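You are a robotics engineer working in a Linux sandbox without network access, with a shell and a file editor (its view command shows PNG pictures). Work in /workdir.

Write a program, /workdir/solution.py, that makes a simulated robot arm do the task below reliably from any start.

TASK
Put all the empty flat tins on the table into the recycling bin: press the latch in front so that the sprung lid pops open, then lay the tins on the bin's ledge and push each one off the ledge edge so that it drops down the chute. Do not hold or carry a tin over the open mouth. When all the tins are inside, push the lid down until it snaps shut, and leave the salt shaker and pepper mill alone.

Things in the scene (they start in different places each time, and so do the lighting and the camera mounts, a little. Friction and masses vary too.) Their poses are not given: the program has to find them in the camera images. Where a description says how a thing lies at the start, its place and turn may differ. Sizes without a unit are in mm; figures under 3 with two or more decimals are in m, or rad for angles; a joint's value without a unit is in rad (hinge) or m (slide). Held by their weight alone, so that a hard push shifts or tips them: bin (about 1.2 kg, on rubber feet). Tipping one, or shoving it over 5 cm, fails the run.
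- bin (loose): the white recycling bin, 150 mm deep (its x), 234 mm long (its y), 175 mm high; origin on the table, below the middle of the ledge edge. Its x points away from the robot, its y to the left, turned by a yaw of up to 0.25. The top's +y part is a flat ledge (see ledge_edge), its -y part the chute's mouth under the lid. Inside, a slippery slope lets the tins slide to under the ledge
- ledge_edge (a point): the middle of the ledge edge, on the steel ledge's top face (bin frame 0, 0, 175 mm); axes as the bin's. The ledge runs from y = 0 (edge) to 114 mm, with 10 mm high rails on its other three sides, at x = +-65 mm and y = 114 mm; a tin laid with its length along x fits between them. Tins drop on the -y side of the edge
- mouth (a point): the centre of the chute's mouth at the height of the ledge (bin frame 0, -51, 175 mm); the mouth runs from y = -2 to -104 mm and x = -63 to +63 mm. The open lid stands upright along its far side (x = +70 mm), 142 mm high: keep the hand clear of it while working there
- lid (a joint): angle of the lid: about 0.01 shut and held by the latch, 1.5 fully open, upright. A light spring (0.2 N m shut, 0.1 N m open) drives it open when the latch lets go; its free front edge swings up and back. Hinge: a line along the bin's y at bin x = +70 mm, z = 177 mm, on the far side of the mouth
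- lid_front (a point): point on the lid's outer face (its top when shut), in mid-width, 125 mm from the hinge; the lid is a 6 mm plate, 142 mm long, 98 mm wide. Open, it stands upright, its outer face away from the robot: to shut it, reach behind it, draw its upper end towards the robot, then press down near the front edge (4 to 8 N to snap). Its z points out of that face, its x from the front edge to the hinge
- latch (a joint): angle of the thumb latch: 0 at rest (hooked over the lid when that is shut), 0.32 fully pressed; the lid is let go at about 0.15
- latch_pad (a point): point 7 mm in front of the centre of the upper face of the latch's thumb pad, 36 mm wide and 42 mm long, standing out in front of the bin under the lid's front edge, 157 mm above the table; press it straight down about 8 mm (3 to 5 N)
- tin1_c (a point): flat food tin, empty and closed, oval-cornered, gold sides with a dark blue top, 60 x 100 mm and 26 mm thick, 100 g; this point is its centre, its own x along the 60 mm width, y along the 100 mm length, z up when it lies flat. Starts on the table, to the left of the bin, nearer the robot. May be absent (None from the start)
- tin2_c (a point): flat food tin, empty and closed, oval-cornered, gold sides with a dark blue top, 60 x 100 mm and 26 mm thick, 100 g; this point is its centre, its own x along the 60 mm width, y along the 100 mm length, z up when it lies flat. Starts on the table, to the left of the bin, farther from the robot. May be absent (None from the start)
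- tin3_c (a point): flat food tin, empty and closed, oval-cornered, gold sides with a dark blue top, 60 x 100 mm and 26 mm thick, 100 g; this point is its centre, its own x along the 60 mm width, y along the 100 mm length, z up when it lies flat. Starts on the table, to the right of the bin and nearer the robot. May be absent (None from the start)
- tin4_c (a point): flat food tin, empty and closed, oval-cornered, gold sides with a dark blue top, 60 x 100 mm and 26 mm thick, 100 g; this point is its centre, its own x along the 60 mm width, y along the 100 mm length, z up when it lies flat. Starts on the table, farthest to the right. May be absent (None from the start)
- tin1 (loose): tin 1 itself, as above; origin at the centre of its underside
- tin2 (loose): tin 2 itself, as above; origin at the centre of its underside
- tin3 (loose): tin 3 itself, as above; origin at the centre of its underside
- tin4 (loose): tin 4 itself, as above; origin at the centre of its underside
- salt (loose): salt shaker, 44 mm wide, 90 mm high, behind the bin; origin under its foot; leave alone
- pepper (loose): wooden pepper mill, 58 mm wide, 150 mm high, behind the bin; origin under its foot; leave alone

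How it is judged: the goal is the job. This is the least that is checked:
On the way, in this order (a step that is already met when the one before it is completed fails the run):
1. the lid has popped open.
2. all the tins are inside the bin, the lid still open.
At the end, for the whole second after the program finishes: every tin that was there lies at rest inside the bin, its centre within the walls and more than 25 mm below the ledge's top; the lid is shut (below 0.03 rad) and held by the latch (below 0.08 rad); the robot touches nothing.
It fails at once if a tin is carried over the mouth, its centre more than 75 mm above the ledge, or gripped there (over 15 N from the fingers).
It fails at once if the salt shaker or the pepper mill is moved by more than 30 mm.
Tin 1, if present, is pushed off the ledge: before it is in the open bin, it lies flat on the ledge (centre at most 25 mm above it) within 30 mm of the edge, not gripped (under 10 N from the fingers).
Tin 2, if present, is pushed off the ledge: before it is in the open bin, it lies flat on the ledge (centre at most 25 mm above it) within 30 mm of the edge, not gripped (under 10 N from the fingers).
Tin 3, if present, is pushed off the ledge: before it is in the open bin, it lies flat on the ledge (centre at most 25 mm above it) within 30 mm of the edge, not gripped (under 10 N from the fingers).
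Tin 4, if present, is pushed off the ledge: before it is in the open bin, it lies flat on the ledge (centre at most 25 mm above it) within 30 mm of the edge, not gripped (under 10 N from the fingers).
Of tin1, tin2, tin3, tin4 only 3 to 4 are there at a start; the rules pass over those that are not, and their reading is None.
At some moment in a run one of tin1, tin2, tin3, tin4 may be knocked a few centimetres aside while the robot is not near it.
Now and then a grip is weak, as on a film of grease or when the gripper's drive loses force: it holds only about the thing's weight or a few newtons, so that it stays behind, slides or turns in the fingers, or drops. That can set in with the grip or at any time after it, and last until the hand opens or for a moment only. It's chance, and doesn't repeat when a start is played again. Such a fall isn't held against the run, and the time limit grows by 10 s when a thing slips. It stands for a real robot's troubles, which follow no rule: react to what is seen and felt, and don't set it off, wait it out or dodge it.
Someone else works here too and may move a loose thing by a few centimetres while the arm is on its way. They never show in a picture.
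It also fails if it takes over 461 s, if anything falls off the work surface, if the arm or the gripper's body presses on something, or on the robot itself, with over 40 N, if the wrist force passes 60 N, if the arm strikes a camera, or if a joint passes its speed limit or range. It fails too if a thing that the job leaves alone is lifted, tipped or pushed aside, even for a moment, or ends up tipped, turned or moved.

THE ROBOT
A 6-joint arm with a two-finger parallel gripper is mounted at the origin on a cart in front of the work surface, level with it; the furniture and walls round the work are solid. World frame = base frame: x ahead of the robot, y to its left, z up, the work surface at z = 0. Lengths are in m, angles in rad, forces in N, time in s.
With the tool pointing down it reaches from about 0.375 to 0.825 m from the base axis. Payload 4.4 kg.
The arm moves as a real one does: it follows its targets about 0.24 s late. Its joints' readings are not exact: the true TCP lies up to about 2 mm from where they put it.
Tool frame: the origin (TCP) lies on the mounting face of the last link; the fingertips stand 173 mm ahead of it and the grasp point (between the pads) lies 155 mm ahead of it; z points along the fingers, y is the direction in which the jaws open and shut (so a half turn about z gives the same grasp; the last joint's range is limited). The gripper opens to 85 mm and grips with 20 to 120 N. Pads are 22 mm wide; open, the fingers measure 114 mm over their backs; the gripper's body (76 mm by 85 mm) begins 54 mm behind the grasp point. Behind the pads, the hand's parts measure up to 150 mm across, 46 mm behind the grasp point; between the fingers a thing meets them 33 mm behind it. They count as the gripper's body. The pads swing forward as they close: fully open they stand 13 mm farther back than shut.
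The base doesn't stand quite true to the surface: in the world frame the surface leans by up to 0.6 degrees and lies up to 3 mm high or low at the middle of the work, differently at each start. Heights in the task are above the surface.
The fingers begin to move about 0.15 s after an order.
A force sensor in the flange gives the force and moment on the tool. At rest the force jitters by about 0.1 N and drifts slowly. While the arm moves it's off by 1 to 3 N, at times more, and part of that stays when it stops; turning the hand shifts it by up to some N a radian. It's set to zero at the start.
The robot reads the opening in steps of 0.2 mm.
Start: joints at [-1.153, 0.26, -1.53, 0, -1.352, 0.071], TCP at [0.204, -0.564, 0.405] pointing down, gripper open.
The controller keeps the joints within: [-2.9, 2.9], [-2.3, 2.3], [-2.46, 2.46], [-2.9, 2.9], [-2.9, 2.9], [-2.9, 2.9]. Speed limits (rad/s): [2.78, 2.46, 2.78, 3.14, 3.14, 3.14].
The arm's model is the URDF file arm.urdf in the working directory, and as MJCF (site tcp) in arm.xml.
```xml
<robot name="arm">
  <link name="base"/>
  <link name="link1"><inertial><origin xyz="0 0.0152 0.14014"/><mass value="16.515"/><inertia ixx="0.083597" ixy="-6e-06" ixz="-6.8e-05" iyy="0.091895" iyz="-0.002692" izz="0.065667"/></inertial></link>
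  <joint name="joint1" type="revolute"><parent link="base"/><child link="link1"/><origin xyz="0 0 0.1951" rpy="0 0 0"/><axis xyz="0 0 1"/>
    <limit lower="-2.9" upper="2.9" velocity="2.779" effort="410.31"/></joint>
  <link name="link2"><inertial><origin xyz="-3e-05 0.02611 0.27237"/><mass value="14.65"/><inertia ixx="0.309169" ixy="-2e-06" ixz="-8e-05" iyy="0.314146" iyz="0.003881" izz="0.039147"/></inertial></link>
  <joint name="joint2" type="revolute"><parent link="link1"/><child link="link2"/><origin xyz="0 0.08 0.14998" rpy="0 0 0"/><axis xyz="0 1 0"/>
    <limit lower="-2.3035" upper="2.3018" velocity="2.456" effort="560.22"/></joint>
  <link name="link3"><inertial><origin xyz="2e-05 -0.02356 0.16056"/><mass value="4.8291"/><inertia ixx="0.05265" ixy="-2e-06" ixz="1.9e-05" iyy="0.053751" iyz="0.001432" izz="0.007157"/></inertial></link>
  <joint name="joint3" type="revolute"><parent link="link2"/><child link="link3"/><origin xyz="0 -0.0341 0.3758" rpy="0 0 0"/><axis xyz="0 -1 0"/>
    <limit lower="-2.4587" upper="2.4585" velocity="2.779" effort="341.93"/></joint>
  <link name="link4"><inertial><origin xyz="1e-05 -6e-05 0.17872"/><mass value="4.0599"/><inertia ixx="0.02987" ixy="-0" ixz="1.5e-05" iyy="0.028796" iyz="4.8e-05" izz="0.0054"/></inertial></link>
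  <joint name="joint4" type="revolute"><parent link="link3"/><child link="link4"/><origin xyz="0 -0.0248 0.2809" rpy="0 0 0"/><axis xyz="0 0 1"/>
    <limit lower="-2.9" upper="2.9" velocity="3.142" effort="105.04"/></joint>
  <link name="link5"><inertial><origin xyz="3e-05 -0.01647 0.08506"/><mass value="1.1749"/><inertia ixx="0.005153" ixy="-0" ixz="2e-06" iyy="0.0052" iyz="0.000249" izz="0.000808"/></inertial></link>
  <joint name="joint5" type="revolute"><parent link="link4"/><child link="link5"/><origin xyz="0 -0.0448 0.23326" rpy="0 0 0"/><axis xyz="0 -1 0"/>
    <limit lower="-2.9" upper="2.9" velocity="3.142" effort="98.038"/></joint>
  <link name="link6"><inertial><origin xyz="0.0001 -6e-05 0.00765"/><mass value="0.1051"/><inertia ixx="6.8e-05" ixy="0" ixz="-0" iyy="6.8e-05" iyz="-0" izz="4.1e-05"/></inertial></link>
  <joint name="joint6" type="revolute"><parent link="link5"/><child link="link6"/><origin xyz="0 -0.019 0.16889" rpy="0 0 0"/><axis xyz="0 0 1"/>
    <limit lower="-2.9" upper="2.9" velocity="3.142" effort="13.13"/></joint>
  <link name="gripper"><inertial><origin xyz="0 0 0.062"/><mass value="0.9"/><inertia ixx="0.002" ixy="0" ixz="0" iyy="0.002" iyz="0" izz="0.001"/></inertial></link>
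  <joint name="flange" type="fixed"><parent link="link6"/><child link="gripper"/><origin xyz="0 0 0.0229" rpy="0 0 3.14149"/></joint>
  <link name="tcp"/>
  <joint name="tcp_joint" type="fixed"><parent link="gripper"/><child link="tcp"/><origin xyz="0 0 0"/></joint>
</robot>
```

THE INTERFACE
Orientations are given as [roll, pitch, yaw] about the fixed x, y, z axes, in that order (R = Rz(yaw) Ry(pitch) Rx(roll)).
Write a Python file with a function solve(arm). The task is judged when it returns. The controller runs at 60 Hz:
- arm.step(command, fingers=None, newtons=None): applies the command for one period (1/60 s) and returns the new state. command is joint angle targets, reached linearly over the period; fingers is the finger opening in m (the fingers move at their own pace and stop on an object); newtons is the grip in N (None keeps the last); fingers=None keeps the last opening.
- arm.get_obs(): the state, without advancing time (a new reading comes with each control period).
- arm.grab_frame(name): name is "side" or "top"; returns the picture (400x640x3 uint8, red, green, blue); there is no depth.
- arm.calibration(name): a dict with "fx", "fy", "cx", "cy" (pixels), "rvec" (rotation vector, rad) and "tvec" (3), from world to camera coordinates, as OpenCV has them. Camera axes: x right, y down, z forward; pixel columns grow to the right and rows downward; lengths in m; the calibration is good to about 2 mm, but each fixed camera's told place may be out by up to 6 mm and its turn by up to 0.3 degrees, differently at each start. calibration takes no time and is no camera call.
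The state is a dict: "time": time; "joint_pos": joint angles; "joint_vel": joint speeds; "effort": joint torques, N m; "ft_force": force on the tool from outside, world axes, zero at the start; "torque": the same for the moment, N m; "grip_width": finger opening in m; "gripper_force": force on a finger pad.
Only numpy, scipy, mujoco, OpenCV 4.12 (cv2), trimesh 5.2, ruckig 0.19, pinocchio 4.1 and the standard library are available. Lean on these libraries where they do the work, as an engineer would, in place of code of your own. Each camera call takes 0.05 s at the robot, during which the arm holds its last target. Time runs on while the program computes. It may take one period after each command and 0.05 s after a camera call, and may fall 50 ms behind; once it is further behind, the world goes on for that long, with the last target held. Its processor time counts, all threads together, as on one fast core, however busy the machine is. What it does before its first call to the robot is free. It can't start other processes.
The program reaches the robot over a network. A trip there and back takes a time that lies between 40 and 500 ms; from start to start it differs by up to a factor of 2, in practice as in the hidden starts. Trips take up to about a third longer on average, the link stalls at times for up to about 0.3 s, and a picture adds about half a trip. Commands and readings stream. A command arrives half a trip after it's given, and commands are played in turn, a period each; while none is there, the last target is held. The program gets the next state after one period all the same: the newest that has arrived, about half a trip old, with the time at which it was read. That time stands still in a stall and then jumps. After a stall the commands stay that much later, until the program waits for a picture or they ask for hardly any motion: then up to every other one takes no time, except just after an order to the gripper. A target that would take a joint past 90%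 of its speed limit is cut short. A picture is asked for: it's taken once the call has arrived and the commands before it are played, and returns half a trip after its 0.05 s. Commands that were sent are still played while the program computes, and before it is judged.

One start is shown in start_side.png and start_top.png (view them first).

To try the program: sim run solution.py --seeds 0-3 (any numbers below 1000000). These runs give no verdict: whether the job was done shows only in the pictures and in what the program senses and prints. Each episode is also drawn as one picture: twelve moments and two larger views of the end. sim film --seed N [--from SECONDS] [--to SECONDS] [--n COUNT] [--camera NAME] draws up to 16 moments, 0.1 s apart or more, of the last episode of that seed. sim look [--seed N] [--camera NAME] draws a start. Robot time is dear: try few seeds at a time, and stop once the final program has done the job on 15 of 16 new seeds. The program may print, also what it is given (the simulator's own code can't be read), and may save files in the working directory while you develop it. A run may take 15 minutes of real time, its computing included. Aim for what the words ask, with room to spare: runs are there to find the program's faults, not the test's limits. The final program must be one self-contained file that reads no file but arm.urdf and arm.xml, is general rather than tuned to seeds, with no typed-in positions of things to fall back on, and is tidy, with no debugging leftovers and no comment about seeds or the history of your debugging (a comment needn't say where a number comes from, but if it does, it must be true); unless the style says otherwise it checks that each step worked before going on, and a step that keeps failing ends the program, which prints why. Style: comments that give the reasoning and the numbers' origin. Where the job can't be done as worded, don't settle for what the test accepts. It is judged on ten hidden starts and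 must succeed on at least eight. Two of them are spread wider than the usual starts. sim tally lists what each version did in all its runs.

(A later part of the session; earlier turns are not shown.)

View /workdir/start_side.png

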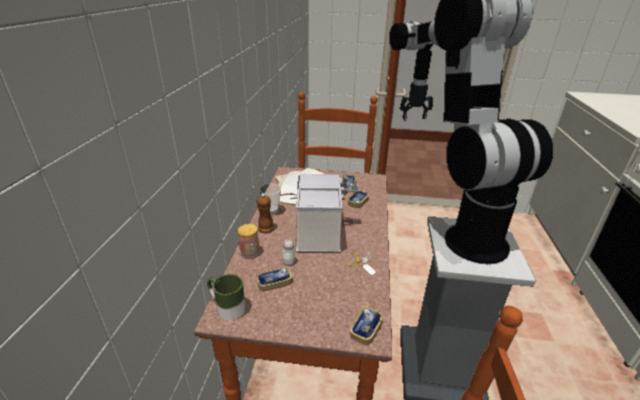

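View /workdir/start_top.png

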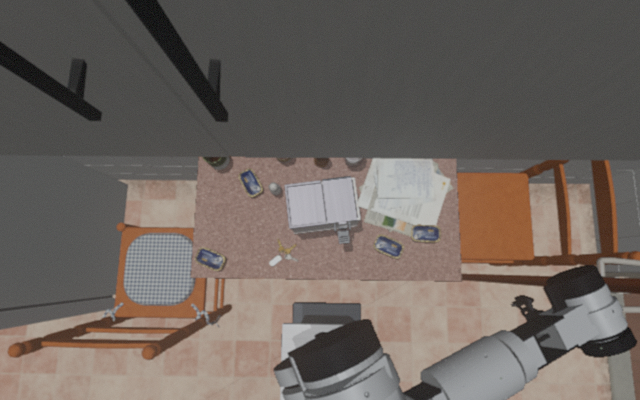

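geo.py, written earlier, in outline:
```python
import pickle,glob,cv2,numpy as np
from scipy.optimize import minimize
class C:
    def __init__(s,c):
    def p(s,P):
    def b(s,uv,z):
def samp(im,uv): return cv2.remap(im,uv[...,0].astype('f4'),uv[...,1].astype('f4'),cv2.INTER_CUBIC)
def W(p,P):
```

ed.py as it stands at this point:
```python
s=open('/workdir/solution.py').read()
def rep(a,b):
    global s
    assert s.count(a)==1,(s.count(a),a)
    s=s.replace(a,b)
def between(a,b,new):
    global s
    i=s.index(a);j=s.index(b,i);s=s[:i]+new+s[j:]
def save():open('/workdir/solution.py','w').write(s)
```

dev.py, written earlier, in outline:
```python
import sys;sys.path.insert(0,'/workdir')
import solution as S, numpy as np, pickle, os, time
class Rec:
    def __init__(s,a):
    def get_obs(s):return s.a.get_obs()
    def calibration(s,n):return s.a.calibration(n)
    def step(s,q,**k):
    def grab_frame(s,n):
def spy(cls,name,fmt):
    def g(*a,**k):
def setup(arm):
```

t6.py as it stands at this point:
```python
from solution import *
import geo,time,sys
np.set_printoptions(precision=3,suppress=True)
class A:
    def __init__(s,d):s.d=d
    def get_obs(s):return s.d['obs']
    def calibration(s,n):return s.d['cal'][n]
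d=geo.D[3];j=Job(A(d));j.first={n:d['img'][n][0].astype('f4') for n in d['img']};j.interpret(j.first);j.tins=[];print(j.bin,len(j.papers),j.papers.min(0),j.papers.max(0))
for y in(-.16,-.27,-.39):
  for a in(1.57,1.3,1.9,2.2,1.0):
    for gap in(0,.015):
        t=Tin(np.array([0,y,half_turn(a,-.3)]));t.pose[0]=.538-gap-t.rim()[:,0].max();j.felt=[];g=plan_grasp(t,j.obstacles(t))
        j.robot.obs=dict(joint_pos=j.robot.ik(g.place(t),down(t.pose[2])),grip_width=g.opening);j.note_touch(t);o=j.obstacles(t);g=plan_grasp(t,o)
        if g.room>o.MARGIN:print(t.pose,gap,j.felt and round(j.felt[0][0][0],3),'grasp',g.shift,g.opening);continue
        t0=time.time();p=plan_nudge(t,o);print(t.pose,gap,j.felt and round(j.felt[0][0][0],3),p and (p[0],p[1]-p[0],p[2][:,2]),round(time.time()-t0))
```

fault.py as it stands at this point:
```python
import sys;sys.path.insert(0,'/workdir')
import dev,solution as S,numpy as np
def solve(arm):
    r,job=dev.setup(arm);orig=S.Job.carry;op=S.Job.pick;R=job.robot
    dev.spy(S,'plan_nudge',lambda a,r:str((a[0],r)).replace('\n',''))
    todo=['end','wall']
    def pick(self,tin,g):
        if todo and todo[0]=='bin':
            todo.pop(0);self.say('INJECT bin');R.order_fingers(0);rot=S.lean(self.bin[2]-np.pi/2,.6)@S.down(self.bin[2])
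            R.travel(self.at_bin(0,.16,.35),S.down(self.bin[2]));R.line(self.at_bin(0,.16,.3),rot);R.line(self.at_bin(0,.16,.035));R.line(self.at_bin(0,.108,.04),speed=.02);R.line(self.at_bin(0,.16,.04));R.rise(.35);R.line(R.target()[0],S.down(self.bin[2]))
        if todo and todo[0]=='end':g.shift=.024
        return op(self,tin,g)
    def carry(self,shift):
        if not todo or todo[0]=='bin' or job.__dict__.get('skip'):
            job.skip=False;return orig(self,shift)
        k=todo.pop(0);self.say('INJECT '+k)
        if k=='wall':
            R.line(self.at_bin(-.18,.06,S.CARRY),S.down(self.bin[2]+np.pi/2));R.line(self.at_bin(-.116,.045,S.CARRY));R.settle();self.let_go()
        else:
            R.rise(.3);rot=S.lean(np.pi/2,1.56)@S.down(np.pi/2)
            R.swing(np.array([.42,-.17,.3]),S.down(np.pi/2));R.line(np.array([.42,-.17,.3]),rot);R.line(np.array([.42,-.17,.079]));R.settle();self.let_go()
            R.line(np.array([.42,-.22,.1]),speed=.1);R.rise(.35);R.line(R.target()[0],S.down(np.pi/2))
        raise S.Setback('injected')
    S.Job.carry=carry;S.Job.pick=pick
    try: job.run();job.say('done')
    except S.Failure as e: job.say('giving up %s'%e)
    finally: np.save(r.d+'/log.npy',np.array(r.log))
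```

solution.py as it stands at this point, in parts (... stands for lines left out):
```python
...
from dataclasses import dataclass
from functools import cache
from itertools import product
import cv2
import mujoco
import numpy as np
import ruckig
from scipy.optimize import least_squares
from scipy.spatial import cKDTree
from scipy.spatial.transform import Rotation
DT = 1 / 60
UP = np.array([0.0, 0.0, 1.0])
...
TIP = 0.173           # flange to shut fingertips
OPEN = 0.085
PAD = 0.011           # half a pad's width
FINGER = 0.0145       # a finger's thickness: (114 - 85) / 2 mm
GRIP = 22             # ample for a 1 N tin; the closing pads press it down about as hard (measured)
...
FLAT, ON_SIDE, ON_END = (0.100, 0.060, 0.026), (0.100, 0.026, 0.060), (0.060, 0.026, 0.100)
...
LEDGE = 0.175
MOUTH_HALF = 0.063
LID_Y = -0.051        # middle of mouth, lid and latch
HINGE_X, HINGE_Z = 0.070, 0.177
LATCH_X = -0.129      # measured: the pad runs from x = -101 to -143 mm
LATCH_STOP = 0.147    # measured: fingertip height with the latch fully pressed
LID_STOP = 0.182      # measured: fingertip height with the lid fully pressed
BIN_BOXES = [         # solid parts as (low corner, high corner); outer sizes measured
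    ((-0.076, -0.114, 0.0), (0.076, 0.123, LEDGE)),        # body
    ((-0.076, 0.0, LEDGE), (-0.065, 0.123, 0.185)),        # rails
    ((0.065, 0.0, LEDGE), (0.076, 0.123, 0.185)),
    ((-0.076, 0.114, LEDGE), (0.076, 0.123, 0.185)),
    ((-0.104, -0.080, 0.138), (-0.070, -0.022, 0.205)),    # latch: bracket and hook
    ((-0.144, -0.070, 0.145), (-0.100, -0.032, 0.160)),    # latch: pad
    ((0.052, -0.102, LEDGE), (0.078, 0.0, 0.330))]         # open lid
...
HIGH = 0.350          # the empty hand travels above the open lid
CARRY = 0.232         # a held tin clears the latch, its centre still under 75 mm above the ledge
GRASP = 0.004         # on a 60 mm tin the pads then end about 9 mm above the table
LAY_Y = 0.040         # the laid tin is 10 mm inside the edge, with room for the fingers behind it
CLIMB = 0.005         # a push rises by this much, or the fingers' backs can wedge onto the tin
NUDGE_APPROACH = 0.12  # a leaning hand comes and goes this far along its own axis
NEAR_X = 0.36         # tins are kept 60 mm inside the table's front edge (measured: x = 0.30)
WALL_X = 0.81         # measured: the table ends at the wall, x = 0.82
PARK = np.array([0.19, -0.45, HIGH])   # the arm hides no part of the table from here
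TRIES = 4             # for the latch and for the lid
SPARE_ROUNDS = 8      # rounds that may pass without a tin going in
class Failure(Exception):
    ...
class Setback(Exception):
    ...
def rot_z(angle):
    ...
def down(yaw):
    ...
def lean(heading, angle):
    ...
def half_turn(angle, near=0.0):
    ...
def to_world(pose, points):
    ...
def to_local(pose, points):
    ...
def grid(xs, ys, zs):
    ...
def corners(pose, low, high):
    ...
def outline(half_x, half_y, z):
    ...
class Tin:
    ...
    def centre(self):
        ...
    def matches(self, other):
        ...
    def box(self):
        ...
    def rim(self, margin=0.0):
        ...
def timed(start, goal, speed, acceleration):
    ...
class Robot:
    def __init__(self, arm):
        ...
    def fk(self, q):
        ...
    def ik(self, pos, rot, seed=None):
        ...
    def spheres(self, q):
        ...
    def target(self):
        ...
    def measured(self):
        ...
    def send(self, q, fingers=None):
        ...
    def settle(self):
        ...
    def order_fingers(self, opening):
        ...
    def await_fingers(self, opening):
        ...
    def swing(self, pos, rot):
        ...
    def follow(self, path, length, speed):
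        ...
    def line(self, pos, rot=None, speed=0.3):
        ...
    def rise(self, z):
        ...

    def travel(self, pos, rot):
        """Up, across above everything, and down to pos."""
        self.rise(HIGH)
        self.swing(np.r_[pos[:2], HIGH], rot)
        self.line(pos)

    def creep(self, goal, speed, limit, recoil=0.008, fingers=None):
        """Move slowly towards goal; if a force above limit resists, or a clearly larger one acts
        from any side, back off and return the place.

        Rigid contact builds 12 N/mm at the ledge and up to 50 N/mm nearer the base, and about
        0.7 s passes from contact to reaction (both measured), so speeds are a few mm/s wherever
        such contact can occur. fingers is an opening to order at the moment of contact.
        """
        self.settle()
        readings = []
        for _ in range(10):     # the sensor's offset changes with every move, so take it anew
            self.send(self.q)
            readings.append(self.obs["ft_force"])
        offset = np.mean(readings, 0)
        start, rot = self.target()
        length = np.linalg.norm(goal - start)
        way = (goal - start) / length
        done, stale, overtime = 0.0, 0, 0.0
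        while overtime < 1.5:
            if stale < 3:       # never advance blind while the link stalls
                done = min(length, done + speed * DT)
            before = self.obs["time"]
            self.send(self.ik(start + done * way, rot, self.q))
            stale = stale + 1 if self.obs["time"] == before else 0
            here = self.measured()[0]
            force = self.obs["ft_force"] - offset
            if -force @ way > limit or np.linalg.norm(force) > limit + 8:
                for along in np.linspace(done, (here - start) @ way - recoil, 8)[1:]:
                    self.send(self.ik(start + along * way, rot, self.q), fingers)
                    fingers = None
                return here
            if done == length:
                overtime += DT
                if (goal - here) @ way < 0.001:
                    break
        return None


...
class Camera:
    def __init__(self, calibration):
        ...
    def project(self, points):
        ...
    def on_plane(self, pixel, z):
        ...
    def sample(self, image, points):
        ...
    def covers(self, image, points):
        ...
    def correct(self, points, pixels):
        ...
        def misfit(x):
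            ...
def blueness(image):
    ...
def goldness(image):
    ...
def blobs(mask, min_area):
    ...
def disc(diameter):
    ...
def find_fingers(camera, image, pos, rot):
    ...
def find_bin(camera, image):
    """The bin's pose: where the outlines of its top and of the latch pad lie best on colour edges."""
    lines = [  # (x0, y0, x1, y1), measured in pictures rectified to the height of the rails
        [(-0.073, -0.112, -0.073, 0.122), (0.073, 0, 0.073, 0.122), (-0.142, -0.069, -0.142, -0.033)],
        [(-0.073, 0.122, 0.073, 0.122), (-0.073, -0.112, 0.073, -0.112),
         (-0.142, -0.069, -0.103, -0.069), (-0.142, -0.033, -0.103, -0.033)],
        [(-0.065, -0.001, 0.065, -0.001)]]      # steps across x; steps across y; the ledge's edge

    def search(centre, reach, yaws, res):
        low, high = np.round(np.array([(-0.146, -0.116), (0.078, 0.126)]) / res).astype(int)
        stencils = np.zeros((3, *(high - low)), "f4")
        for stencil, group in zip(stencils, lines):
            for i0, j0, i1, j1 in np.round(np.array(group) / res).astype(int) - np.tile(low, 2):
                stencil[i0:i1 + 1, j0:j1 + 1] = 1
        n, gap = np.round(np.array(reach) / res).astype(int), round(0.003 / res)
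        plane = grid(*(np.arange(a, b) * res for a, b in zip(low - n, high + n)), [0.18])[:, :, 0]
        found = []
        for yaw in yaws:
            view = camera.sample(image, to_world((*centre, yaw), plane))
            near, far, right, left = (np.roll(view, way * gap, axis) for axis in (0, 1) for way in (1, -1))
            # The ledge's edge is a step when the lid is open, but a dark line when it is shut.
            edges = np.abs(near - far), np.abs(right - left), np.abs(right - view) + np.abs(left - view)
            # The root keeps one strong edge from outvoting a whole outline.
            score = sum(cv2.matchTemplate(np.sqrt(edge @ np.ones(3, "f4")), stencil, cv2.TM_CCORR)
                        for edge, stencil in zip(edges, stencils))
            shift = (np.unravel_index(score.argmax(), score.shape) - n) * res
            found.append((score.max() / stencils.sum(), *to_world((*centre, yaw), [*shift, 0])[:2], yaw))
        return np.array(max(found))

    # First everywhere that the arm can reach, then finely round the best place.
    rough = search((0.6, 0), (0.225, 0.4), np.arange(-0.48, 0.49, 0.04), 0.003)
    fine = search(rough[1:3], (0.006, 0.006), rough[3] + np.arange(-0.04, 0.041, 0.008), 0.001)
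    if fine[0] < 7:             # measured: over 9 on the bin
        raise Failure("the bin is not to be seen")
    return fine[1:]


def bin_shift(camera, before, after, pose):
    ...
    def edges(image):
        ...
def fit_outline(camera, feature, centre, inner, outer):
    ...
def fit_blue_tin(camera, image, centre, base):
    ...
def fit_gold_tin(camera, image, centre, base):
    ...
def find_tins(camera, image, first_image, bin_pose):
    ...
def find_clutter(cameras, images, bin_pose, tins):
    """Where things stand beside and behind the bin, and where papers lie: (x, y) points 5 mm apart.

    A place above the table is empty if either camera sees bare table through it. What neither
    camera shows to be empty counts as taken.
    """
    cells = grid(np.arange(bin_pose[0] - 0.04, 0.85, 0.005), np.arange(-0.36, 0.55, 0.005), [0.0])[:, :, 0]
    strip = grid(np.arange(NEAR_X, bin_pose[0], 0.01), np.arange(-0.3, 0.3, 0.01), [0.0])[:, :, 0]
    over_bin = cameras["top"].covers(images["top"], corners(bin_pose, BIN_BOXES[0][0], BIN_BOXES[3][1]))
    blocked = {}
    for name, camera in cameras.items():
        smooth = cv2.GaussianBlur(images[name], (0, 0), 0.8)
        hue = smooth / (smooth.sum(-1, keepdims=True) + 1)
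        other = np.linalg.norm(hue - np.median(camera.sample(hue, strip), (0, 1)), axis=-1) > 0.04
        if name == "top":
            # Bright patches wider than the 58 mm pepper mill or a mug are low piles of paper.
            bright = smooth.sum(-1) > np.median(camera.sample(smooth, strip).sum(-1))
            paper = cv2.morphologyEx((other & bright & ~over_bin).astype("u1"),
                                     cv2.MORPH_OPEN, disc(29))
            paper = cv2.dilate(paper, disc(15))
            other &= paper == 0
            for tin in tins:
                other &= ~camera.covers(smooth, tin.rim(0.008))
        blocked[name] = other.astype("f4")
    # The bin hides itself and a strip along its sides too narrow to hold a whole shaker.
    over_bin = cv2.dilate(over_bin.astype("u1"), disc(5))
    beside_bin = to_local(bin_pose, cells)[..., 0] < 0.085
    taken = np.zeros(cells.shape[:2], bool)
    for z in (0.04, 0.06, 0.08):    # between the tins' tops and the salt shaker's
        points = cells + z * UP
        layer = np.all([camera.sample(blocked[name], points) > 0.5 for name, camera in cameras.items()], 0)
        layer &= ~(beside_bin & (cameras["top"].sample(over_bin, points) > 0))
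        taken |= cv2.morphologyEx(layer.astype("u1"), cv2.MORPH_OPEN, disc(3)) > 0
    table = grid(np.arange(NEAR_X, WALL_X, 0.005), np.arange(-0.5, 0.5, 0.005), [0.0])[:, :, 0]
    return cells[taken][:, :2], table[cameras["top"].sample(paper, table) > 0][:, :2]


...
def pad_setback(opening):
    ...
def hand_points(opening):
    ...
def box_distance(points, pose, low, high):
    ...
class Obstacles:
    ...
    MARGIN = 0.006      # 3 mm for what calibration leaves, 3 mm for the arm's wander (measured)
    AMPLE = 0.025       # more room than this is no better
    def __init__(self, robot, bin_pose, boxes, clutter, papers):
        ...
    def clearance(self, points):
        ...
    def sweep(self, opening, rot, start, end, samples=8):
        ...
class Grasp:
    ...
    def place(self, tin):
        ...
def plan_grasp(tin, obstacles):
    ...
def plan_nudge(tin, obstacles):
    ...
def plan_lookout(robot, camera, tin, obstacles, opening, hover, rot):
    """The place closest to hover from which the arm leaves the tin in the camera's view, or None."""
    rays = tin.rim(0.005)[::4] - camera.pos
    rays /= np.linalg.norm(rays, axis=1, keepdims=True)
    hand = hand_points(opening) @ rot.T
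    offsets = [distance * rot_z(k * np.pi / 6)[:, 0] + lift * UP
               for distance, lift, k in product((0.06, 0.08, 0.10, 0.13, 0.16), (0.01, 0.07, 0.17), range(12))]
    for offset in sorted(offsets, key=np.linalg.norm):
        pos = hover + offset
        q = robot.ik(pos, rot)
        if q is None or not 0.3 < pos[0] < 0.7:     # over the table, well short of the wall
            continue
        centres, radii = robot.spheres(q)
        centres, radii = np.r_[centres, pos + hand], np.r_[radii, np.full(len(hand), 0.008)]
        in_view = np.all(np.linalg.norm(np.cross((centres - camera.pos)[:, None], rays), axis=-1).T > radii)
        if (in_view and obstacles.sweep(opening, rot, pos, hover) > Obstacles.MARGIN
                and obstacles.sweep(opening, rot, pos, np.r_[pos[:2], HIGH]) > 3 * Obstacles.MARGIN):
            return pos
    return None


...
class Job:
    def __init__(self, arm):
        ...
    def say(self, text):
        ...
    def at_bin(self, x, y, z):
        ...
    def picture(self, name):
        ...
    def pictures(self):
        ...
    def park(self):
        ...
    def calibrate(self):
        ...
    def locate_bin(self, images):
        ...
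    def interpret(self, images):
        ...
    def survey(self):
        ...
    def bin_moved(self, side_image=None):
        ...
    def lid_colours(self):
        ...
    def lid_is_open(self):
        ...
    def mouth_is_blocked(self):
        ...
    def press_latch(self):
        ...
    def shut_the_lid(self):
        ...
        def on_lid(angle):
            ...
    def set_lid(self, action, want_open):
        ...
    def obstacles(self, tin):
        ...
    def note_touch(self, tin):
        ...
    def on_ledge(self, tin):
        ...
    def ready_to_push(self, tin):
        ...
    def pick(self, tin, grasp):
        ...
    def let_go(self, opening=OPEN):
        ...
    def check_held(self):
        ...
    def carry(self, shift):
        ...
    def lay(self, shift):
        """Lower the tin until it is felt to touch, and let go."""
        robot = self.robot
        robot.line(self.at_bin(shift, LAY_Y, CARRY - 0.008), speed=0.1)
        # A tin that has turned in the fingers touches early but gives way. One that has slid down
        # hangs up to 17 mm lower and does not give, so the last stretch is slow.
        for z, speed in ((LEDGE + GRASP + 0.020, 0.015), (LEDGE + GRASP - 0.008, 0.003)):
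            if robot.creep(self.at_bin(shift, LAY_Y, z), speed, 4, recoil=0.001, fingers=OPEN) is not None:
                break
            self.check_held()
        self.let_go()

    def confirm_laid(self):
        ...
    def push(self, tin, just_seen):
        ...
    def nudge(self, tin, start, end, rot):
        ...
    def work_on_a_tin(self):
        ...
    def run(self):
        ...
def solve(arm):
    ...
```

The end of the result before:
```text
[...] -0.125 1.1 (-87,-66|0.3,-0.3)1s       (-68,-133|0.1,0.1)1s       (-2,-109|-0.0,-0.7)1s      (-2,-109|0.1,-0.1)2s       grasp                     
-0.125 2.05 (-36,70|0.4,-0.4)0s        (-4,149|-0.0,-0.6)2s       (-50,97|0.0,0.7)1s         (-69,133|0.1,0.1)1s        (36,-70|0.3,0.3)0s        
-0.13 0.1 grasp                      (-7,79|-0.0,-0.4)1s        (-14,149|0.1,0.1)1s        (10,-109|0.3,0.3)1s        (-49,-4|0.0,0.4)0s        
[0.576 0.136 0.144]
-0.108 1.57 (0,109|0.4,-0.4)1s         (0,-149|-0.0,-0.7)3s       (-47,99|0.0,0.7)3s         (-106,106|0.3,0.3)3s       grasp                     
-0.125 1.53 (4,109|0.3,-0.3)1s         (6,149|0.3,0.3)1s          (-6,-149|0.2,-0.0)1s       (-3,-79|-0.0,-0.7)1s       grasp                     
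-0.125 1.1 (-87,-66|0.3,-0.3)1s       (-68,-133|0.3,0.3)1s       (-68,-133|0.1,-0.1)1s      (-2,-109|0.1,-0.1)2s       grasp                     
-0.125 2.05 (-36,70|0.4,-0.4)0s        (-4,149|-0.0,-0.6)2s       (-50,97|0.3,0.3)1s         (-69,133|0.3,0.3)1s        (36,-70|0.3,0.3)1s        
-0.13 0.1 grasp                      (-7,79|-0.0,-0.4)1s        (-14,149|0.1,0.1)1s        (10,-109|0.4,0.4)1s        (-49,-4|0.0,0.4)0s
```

```bash
cd /workdir; cat > t7.py <<'E'
from solution import *
import geo,time,sys,collections
np.set_printoptions(precision=3,suppress=True)
class A:
    def __init__(s,d):s.d=d
    def get_obs(s):return s.d['obs']
    def calibration(s,n):return s.d['cal'][n]
for k,d in enumerate(geo.D):
    j=Job(A(d));j.first={n:d['img'][n][0].astype('f4') for n in d['img']};j.interpret(j.first);c=j.clutter;c=c[(c[:,1]<j.bin[1]-.13)&(c[:,0]<.63)];print(k,len(c),len(c) and (c.min(0),c.max(0)))
d=geo.D[3];j=Job(A(d));j.first={n:d['img'][n][0].astype('f4') for n in d['img']};j.interpret(j.first);j.tins=[]
t=Tin(np.array([.508,-.27,-1.572]));j.felt=[((.545,-.27,0),(0,-.12,0),(.2,.12,.03))];o=j.obstacles(t)
for h in(1.57+.45,-1.57-.45):
  for aside in(-.03,.03):
    f=(*t.pose[:2],h);rim=to_local(f,t.rim());touch=rim[np.abs(rim[:,1]-aside)<FINGER,0].min()-FINGER;s=to_world(f,[touch-.01,aside,.012]);R=down(half_turn(h,-.5));H=s+hand_points(0)@R.T
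    print(h,aside,s,[round(box_distance(H,*b).min(),3) for b in o.boxes],o.clearance(H),box_distance(H,*t.box()).min(),o.sweep(0,R,s,s))
E
python t7.py
```

```text
0 0 0
1 0 0
2 0 0
3 101 (array([ 0.511, -0.185]), array([ 0.621, -0.11 ]))
4 8 (array([ 0.507, -0.15 ]), array([ 0.512, -0.13 ]))
5 0 0
6 59 (array([ 0.519, -0.175]), array([ 0.599, -0.11 ]))
7 0 0
8 0 0
9 0 0
10 27 (array([ 0.578, -0.135]), array([ 0.603, -0.11 ]))
11 0 0
2.02 -0.03 [ 0.559 -0.307  0.012] [np.float64(0.251), np.float64(0.37), np.float64(0.371), np.float64(0.479), np.float64(0.292), np.float64(0.307), np.float64(0.269), np.float64(-0.012)] -0.012 0.003533705092220979 -0.012
2.02 0.03 [ 0.512 -0.347  0.012] [np.float64(0.289), np.float64(0.403), np.float64(0.419), np.float64(0.517), np.float64(0.323), np.float64(0.336), np.float64(0.318), np.float64(0.015)] 0.015254330585493858 0.010970327800105442 0.015254330585493858
-2.02 -0.03 [ 0.512 -0.193  0.012] [np.float64(0.134), np.float64(0.249), np.float64(0.271), np.float64(0.362), np.float64(0.169), np.float64(0.184), np.float64(0.172), np.float64(0.015)] -0.004575934857906086 0.011039067285564329 -0.004575934857906086
-2.02 0.03 [ 0.559 -0.233  0.012] [np.float64(0.176), np.float64(0.296), np.float64(0.299), np.float64(0.404), np.float64(0.214), np.float64(0.229), np.float64(0.196), np.float64(-0.012)] -0.012 0.0034337115141080884 -0.012
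```

```bash
cd /workdir; python - <<'E'
from ed import *
rep("""            paper = cv2.dilate(paper, disc(15))
""","""            paper = cv2.dilate(paper, disc(41)) * other     # with corners and darker sheets, 70 mm round
""")
rep("np.arange(-0.5, 0.5, 0.005), [0.0])","np.arange(-0.45, 0.45, 0.005), [0.0])")
save()
E
python t7.py | head -12; OMP_NUM_THREADS=1 python t6.py | head -21; python t3.py > /dev/null
cat > fault.py <<'E'
import sys;sys.path.insert(0,'/workdir')
import dev,solution as S,numpy as np
def solve(arm):
    r,job=dev.setup(arm);ow=S.Job.work_on_a_tin;R=job.robot;A=np.array;todo=[1]
    dev.spy(S,'plan_nudge',lambda a,r:str((a[0].pose,r and (r[0],r[1],r[2][:,2]))).replace('\n',''))
    def work(self):
        if todo:
            todo.pop();t=min(job.tins,key=lambda t:abs(t.pose[1]+.25));x,y=t.pose[:2];R.order_fingers(0)
            R.travel(A([x-.075,y,.014]),S.down(np.pi/2));R.line(A([.45,y,.017]),speed=.03);R.creep(A([.53,y,.02]),.006,5);raise S.Setback('injected')
        t=max([t for t in self.tins if t.pose[1]<0 and t.pose[0]>.47] or [None],key=lambda t:0)
        if t and not any(u.base for u in self.tins):
            self.felt+=[u.box() for u in self.tins if u is not t];n=len(self.tins)-1;k=len(self.felt)-n;self.tins=[t]
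            try: ow(self)
            finally: del self.felt[k:k+n]
        else: ow(self)
    S.Job.work_on_a_tin=work
    try: job.run();job.say('done')
    except S.Failure as e: job.say('giving up %s'%e)
    finally: np.save(r.d+'/log.npy',np.array(r.log))
E
time sim run fault.py --seeds 8,10
```

View /workdir/pics/a.png

```text
0 0 0
1 0 0
2 0 0
3 0 0
4 0 0
5 0 0
6 0 0
7 0 0
8 0 0
9 0 0
10 0 0
11 0 0
[0.551 0.1   0.04 ] 3693 [ 0.425 -0.45 ] [ 0.81 -0.09]
[ 0.508 -0.16  -1.572] 0 0.545 (array([ 0.512, -0.083,  0.012]), array([-0.048, -0.099,  0.005]), array([ 0.,  0., -1.])) 1
[ 0.493 -0.16  -1.572] 0.015 0.53 (array([ 0.497, -0.083,  0.012]), array([-0.048, -0.099,  0.005]), array([ 0.,  0., -1.])) 1
[ 0.502 -0.16  -1.842] 0 0.542 (array([ 0.522, -0.087,  0.014]), array([-0.04 , -0.145,  0.005]), array([ 0.199,  0.008, -0.98 ])) 1
[ 0.487 -0.16  -1.842] 0.015 0.527 (array([ 0.507, -0.087,  0.014]), array([-0.04 , -0.145,  0.005]), array([ 0.199,  0.008, -0.98 ])) 1
[ 0.5   -0.16  -1.242] 0 0.542 (array([ 0.507, -0.236,  0.012]), array([-0.026,  0.076,  0.005]), array([ 0.,  0., -1.])) 1
[ 0.485 -0.16  -1.242] 0.015 0.527 (array([ 0.492, -0.236,  0.012]), array([-0.036,  0.104,  0.005]), array([ 0.,  0., -1.])) 1
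[ 0.493 -0.16  -0.942] 0 [] grasp 0 0.085
[ 0.478 -0.16  -0.942] 0.015 [] grasp 0 0.085
[ 0.494 -0.16   1.   ] 0 0.542 grasp -0.024 0.076
[ 0.479 -0.16   1.   ] 0.015 0.527 grasp -0.024 0.076
[ 0.508 -0.27  -1.572] 0 0.545 (array([ 0.512, -0.193,  0.012]), array([-0.048, -0.099,  0.005]), array([ 0.,  0., -1.])) 1
[ 0.493 -0.27  -1.572] 0.015 0.53 (array([ 0.497, -0.193,  0.012]), array([-0.048, -0.099,  0.005]), array([ 0.,  0., -1.])) 1
[ 0.502 -0.27  -1.842] 0 0.542 (array([ 0.522, -0.197,  0.014]), array([-0.029, -0.106,  0.005]), array([ 0.199,  0.008, -0.98 ])) 1
[ 0.487 -0.27  -1.842] 0.015 0.527 (array([ 0.507, -0.197,  0.014]), array([-0.029, -0.106,  0.005]), array([ 0.199,  0.008, -0.98 ])) 1
[ 0.5   -0.27  -1.242] 0 0.542 (array([ 0.507, -0.346,  0.012]), array([-0.036,  0.104,  0.005]), array([ 0.,  0., -1.])) 1
[ 0.485 -0.27  -1.242] 0.015 0.527 (array([ 0.492, -0.346,  0.012]), array([-0.036,  0.104,  0.005]), array([ 0.,  0., -1.])) 1
[ 0.493 -0.27  -0.942] 0 0.542 grasp -0.024 0.076
[ 0.478 -0.27  -0.942] 0.015 0.527 grasp -0.024 0.076
[ 0.494 -0.27   1.   ] 0 0.542 grasp -0.024 0.076
[ 0.479 -0.27   1.   ] 0.015 0.527 grasp -0.024 0.076
seed 8: ran (313.38 s, 6.96 s of it while the program computed)
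  peaks (forces smoothed over 0.04 s; joint_speed as a share of its limit): {'wrist_N': 21.14, 'joint_speed': 0.43}; upsets: ['tin4 knocked at 16.1 s', 'tin1 was moved 16 mm at 156.2 s']
  printed:
    /workdir/data/r93666
      13.3 s  top camera: fingers seen 3 times
      13.3 s  side camera: fingers seen 2 times
             calibrate [array([ 1.03 , -0.146]), array([ 0.517, -2.276])]
      16.4 s  bin at [0.575 0.14  0.144], 3 tins
             creep 29.6 0.1477
             lid_is_open [0.292 0.327][0.575 0.14  0.144]
      34.1 s  the lid is open
             creep 46.2 0.0167
      46.2 s  injected
      51.6 s  tins left: 3
             creep 64.3 0.0132
      64.3 s  a finger met something on the way down
      68.9 s  tins left: 3
             plan_nudge (array([ 0.506, -0.274, -1.642]), (array([ 0.516, -0.197,  0.012]), array([ 0.461, -0.293,  0.017]), array([ 0.,  0., -1.])))
      68.9 s  no room to grip a tin as it lies: pushing it clear
      97.2 s  tins left: 3
             pick 118.3 [ 0.49  -0.343 -1.002] (0.1, 0.06, 0.026) sh -0.024 room 0.016
             creep 136.5 0.1793
             fit_blue_tin [0.004 0.047 0.016]
     151.7 s  tins left: 2
     157.3 s  the tin was moved
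     163.1 s  tins left: 2
             pick 182.6 [0.497 0.44  1.36 ] (0.1, 0.06, 0.026) sh 0.000 room 0.140
             creep 199.6 0.1796
             fit_blue_tin [-0.001  0.048  0.016]
     215.0 s  tins left: 1
             pick 233.0 [ 0.459 -0.123 -1.322] (0.1, 0.06, 0.026) sh 0.000 room 0.037
     233.7 s  the tin slipped from the fingers
     237.6 s  tins left: 1
             pick 255.5 [ 0.452 -0.124 -1.322] (0.1, 0.06, 0.026) sh 0.000 room 0.040
             creep 273.5 0.1790
             fit_blue_tin [0.002 0.048 0.016]
     289.0 s  tins left: 0
             creep 306.9 0.1814
             lid_is_open [0.006 0.004][0.575 0.14  0.144]
     311.2 s  the lid is shut
     311.2 s  done
seed 10: ran (387.54 s, 7.91 s of it while the program computed)
  peaks (forces smoothed over 0.04 s; joint_speed as a share of its limit): {'wrist_N': 21.89, 'joint_speed': 0.43}; upsets: ['tin2 knocked at 16.8 s']
  printed:
    /workdir/data/r96132
      15.9 s  top camera: fingers seen 3 times
      15.9 s  side camera: fingers seen 2 times
             calibrate [array([-0.187, -0.359]), array([-0.744,  1.436])]
      19.3 s  bin at [ 0.617  0.024 -0.176], 4 tins
             creep 32.7 0.1497
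             lid_is_open [0.177 0.205][ 0.617  0.024 -0.176]
      37.5 s  the lid is open
             creep 51.5 0.0146
      51.5 s  injected
      57.3 s  tins left: 4
             creep 73.0 0.0119
      73.0 s  a finger met something on the way down
      78.5 s  tins left: 4
             plan_nudge (array([ 0.497, -0.238,  1.2  ]), (array([ 0.507, -0.162,  0.012]), array([ 0.467, -0.265,  0.017]), array([ 0.,  0., -1.])))
      78.5 s  no room to grip a tin as it lies: pushing it clear
     108.0 s  tins left: 4
             plan_nudge (array([ 0.497, -0.314, -1.222]), (array([ 0.522, -0.384,  0.012]), array([ 0.485, -0.281,  0.017]), array([ 0.,  0., -1.])))
     108.0 s  no room to grip a tin as it lies: pushing it clear
     136.1 s  tins left: 4
             pick 157.2 [ 0.506  0.396 -0.842] (0.1, 0.06, 0.026) sh 0.000 room 0.127
             creep 175.8 0.1778
             fit_blue_tin [0.    0.05  0.034]
     191.2 s  tins left: 3
             pick 210.9 [ 0.433 -0.403 -1.122] (0.1, 0.06, 0.026) sh 0.000 room 0.045
             creep 230.9 0.1798
             fit_blue_tin [0.002 0.051 0.034]
     247.4 s  tins left: 2
             pick 267.9 [ 0.464 -0.219 -1.222] (0.1, 0.06, 0.026) sh -0.024 room 0.027
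             creep 287.2 0.1797
             fit_blue_tin [0.    0.05  0.022]
     304.1 s  tins left: 1
             pick 326.7 [0.644 0.265 0.94 ] (0.1, 0.06, 0.026) sh 0.000 room 0.027
             creep 345.9 0.1792
             fit_blue_tin [-0.004  0.051  0.022]
     361.2 s  tins left: 0
             creep 380.2 0.1809
             lid_is_open [0.009 0.009][ 0.617  0.024 -0.176]
     384.9 s  the lid is shut
     384.9 s  done
seed 8 drawn, picture: /workdir/pics/film_25_8.png
seed 10 drawn, picture: /workdir/pics/film_25_10.png
2 run

real	8m23.611s
user	0m0.018s
sys	0m0.023s
```

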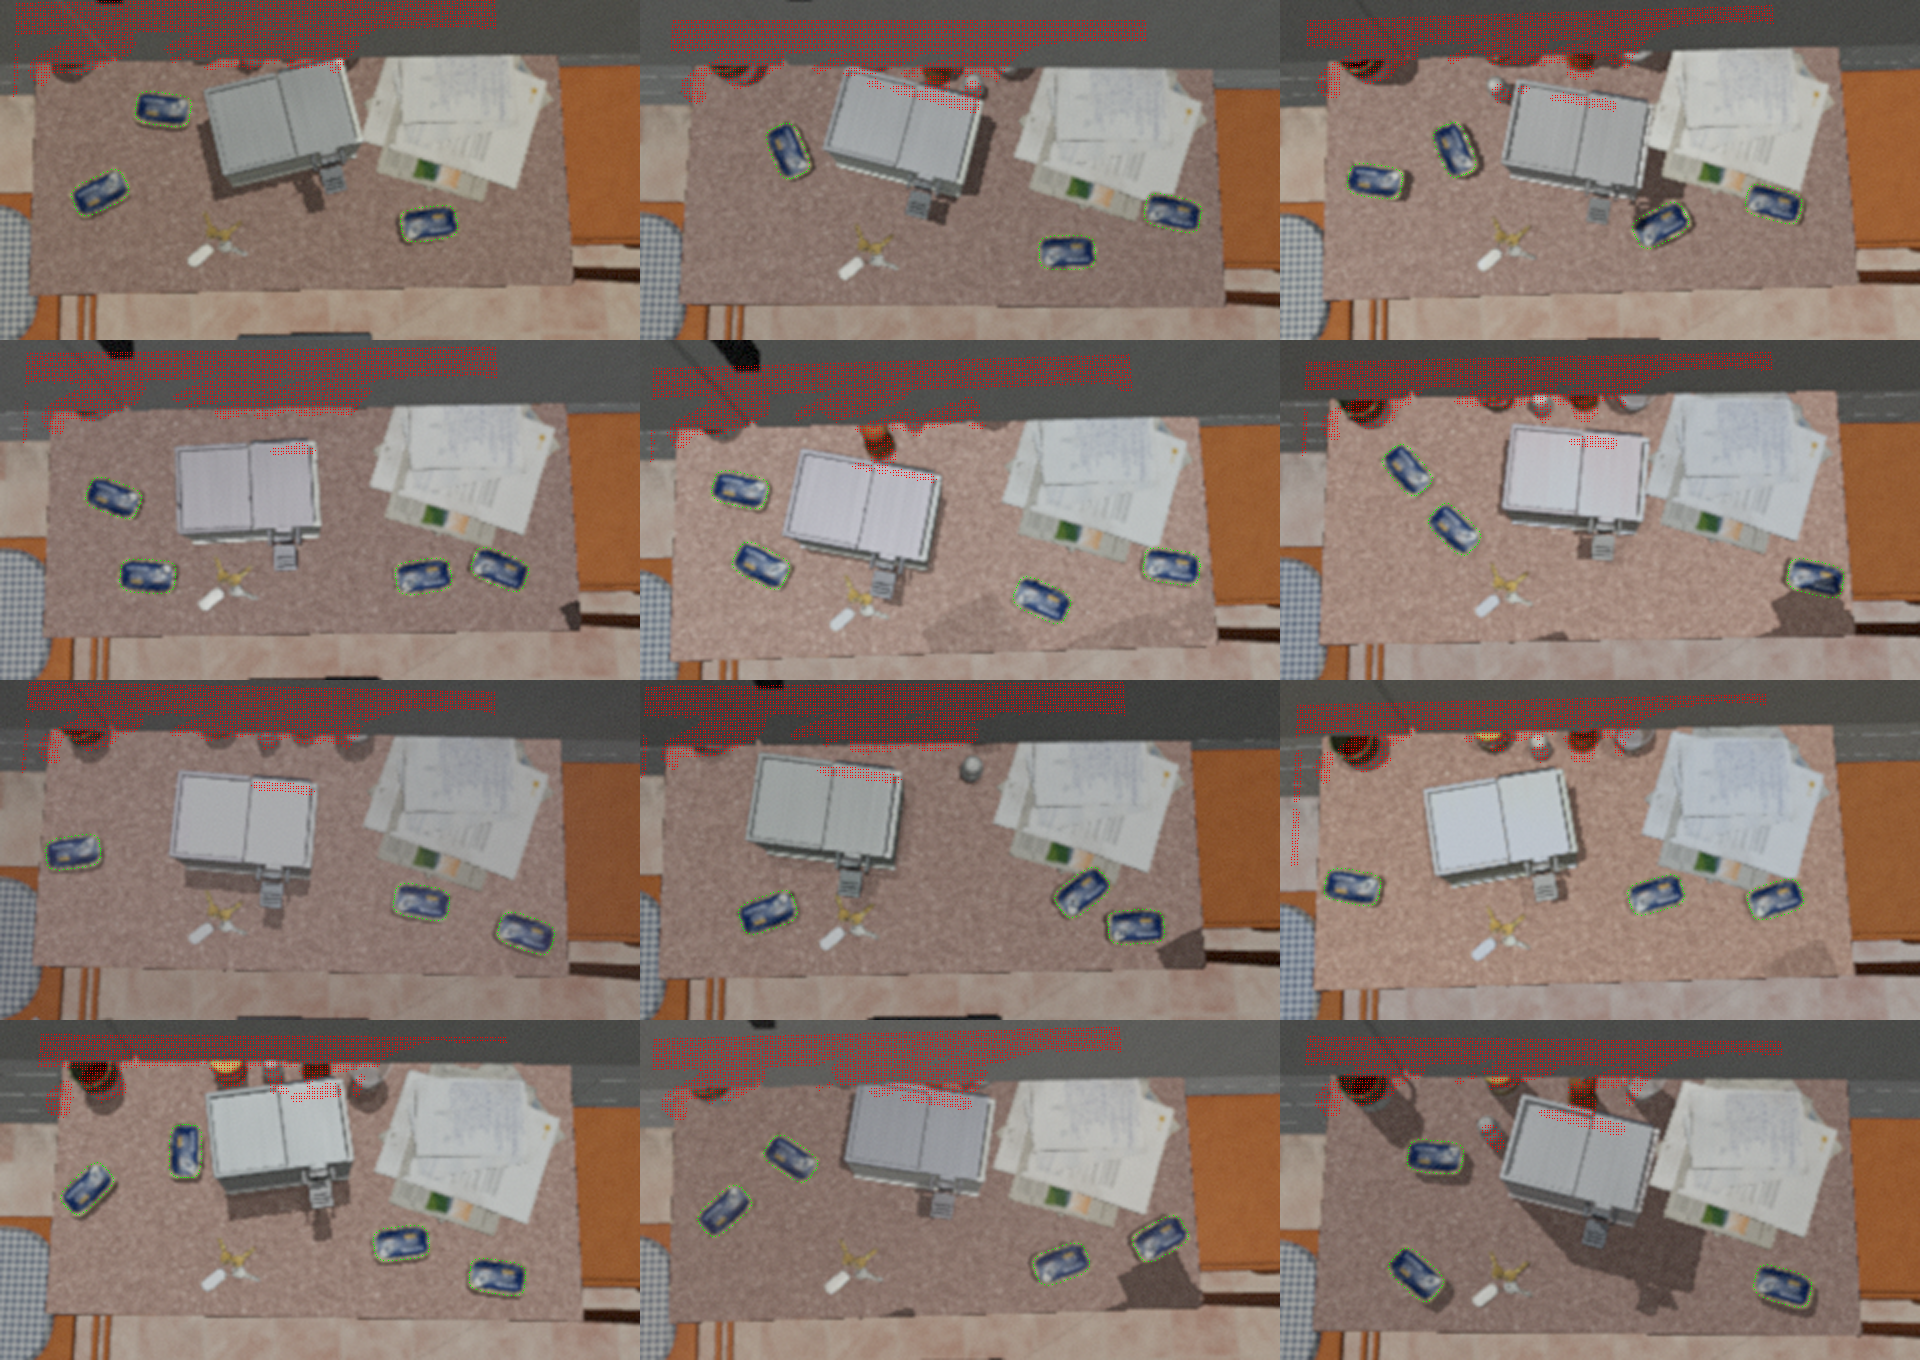

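```bash
cd /workdir; python - <<'E'
from ed import *
rep("recoil=0.008, fingers=None):","recoil=0.008, fingers=None, check=None):")
between('        """Move slowly towards goal;','        self.settle()\n        readings','''        """Move slowly towards goal. On contact back off and return where it was; else return None.

        Contact is a force above limit against the motion, or a clearly larger one from any side.
        Rigid contact builds 12 N/mm at the ledge and up to 50 N/mm nearer the base, and about
        0.7 s passes from contact to reaction (both measured), so speeds are a few mm/s wherever
        such contact can occur. fingers is an opening to order on contact; check is called each period.
        """
''')
rep("""            here = self.measured()[0]
""","""            if check:
                check()
            here = self.measured()[0]
""")
between("        # A tin that has turned in the fingers","        self.let_go()\n\n    def confirm",'''        # A tin that has turned in the fingers touches early but gives way. One that has slid down
        # or out does not give, so the hand goes slowly from just above a lying tin's top.
        for z, speed in ((LEDGE + FLAT[2] + 0.003, 0.015), (LEDGE + GRASP - 0.008, 0.003)):
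            if robot.creep(self.at_bin(shift, LAY_Y, z), speed, 4, recoil=0.001, fingers=OPEN,
                           check=self.check_held) is not None:
                break
''')
rep("""        self.rise(HIGH)
        self.swing(np.r_[pos[:2], HIGH], rot)
        self.line(pos)""","""        def overhead(p):    # at that height the arm reaches 0.8 m at most
            return np.r_[p[:2] * min(1, 0.78 / np.hypot(*p[:2])), HIGH]

        self.line(overhead(self.target()[0]))
        self.swing(overhead(pos), rot)
        self.line(pos)""")
rep('''to pos."""
        def overhead''','''to pos."""

        def overhead''')
rep("""        if (in_view and obstacles.sweep(opening, rot, pos, hover) > Obstacles.MARGIN
                and obstacles.sweep(opening, rot, pos, np.r_[pos[:2], HIGH]) > 3 * Obstacles.MARGIN):""","""        if (in_view and obstacles.sweep(opening, rot, pos, hover) > room - 0.002
                and obstacles.sweep(opening, rot, pos, np.r_[pos[:2], HIGH]) > Obstacles.AMPLE):""")
rep("""    offsets = [distance""","""    room = min(obstacles.clearance(hover + hand), Obstacles.AMPLE)  # the way in is to be no tighter
    offsets = [distance""")
save()
E
cat > t8.py <<'E'
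import solution,geo,numpy as np,inspect
from solution import *
src=inspect.getsource(find_bin).replace("fine[0] < 7","False").replace("return fine[1:]","return fine");exec(src)
np.set_printoptions(precision=3,suppress=True)
for d in geo.D[::2]:
    c=Camera(d['cal']['top']);im=d['img']['top'][0].astype('f4');p=find_bin(c,im);o=[p]
    for x in(.04,.0):
        m=im.copy();v=int(c.project(to_world(p[1:],[x,0,.18]))[1]);m[:v]=cv2.GaussianBlur(im,(0,0),1)[130,320];o.append(find_bin(c,m)-np.r_[0,p[1:]])
    m=im.copy();m[cv2.dilate(c.covers(im,corners(p[1:],(-.15,-.12,0),(.08,.13,.19))).astype('u1'),disc(9))>0]=im[262,330];o.append(find_bin(c,cv2.GaussianBlur(m,(0,0),.3))[0])
    print(*o)
E
python t8.py; sed -n 1,75p solution.py; awk 'length>110' solution.py | wc -l; wc -l solution.py
```

```text
[9.635 0.591 0.037 0.216] [ 8.001 -0.001 -0.     0.008] [ 5.35  -0.064  0.37  -0.24 ] 6.35235071182251
[ 9.55   0.574  0.011 -0.216] [ 7.732  0.    -0.     0.008] [ 7.382 -0.076 -0.223  0.2  ] 5.893433094024658
[10.721  0.547  0.131 -0.208] [ 8.782  0.    -0.    -0.008] [ 7.447  0.    -0.    -0.008] 5.729942798614502
[ 9.506  0.559  0.097 -0.064] [ 7.59  -0.033  0.002  0.064] [ 6.764 -0.071  0.003  0.056] 5.446584224700928
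[11.676  0.576  0.136  0.144] [ 9.55  -0.001  0.001  0.   ] [ 8.013 -0.001  0.001  0.   ] 6.068960189819336
[ 9.273  0.618  0.024 -0.184] [7.597 0.    0.    0.   ] [ 6.678 -0.081 -0.33   0.128] 6.69470739364624
"""Put the flat tins into the recycling bin.

The hand first shows itself to the cameras, to take out their mounting error. It then presses the
latch and works in rounds: look at the table, carry one tin to the ledge, push it down the chute.
Every round starts from new pictures, so a tin that was knocked, missed or dropped is simply found
again. When none is left the lid is drawn down and snapped shut.

Units are m, rad, N and s. A "pose" is (x, y, yaw) on the table. The hand's position is that of
its fingertips when shut. Sizes come from the task's text unless marked "measured", which means
read from camera pictures or force readings in trials.
"""
from dataclasses import dataclass
from functools import cache
from itertools import product

import cv2
import mujoco
import numpy as np
import ruckig
from scipy.optimize import least_squares
from scipy.spatial import cKDTree
from scipy.spatial.transform import Rotation

DT = 1 / 60
UP = np.array([0.0, 0.0, 1.0])

# The hand.
TIP = 0.173           # flange to shut fingertips
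OPEN = 0.085
PAD = 0.011           # half a pad's width
FINGER = 0.0145       # a finger's thickness: (114 - 85) / 2 mm
GRIP = 22             # ample for a 1 N tin; the closing pads press it down about as hard (measured)

# A tin's (length, width, height) as it rests: flat, on its long side, on its end.
FLAT, ON_SIDE, ON_END = (0.100, 0.060, 0.026), (0.100, 0.026, 0.060), (0.060, 0.026, 0.100)

# The bin, in its own frame.
LEDGE = 0.175
MOUTH_HALF = 0.063
LID_Y = -0.051        # middle of mouth, lid and latch
HINGE_X, HINGE_Z = 0.070, 0.177
LATCH_X = -0.129      # measured: the pad runs from x = -101 to -143 mm
LATCH_STOP = 0.147    # measured: fingertip height with the latch fully pressed
LID_STOP = 0.182      # measured: fingertip height with the lid fully pressed
BIN_BOXES = [         # solid parts as (low corner, high corner); outer sizes measured
    ((-0.076, -0.114, 0.0), (0.076, 0.123, LEDGE)),        # body
    ((-0.076, 0.0, LEDGE), (-0.065, 0.123, 0.185)),        # rails
    ((0.065, 0.0, LEDGE), (0.076, 0.123, 0.185)),
    ((-0.076, 0.114, LEDGE), (0.076, 0.123, 0.185)),
    ((-0.104, -0.080, 0.138), (-0.070, -0.022, 0.205)),    # latch: bracket and hook
    ((-0.144, -0.070, 0.145), (-0.100, -0.032, 0.160)),    # latch: pad
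    ((0.052, -0.102, LEDGE), (0.078, 0.0, 0.330))]         # open lid

# How the work is done.
HIGH = 0.350          # the empty hand travels above the open lid
CARRY = 0.232         # a held tin clears the latch, its centre still under 75 mm above the ledge
GRASP = 0.004         # on a 60 mm tin the pads then end about 9 mm above the table
LAY_Y = 0.040         # the laid tin is 10 mm inside the edge, with room for the fingers behind it
CLIMB = 0.005         # a push rises by this much, or the fingers' backs can wedge onto the tin
NUDGE_APPROACH = 0.12  # a leaning hand comes and goes this far along its own axis
NEAR_X = 0.36         # tins are kept 60 mm inside the table's front edge (measured: x = 0.30)
WALL_X = 0.81         # measured: the table ends at the wall, x = 0.82
PARK = np.array([0.19, -0.45, HIGH])   # the arm hides no part of the table from here
TRIES = 4             # for the latch and for the lid
SPARE_ROUNDS = 8      # rounds that may pass without a tin going in


class Failure(Exception):
    """The job cannot go on."""


class Setback(Exception):
    """This attempt did not work; look again and retry."""


6
1070 solution.py
```

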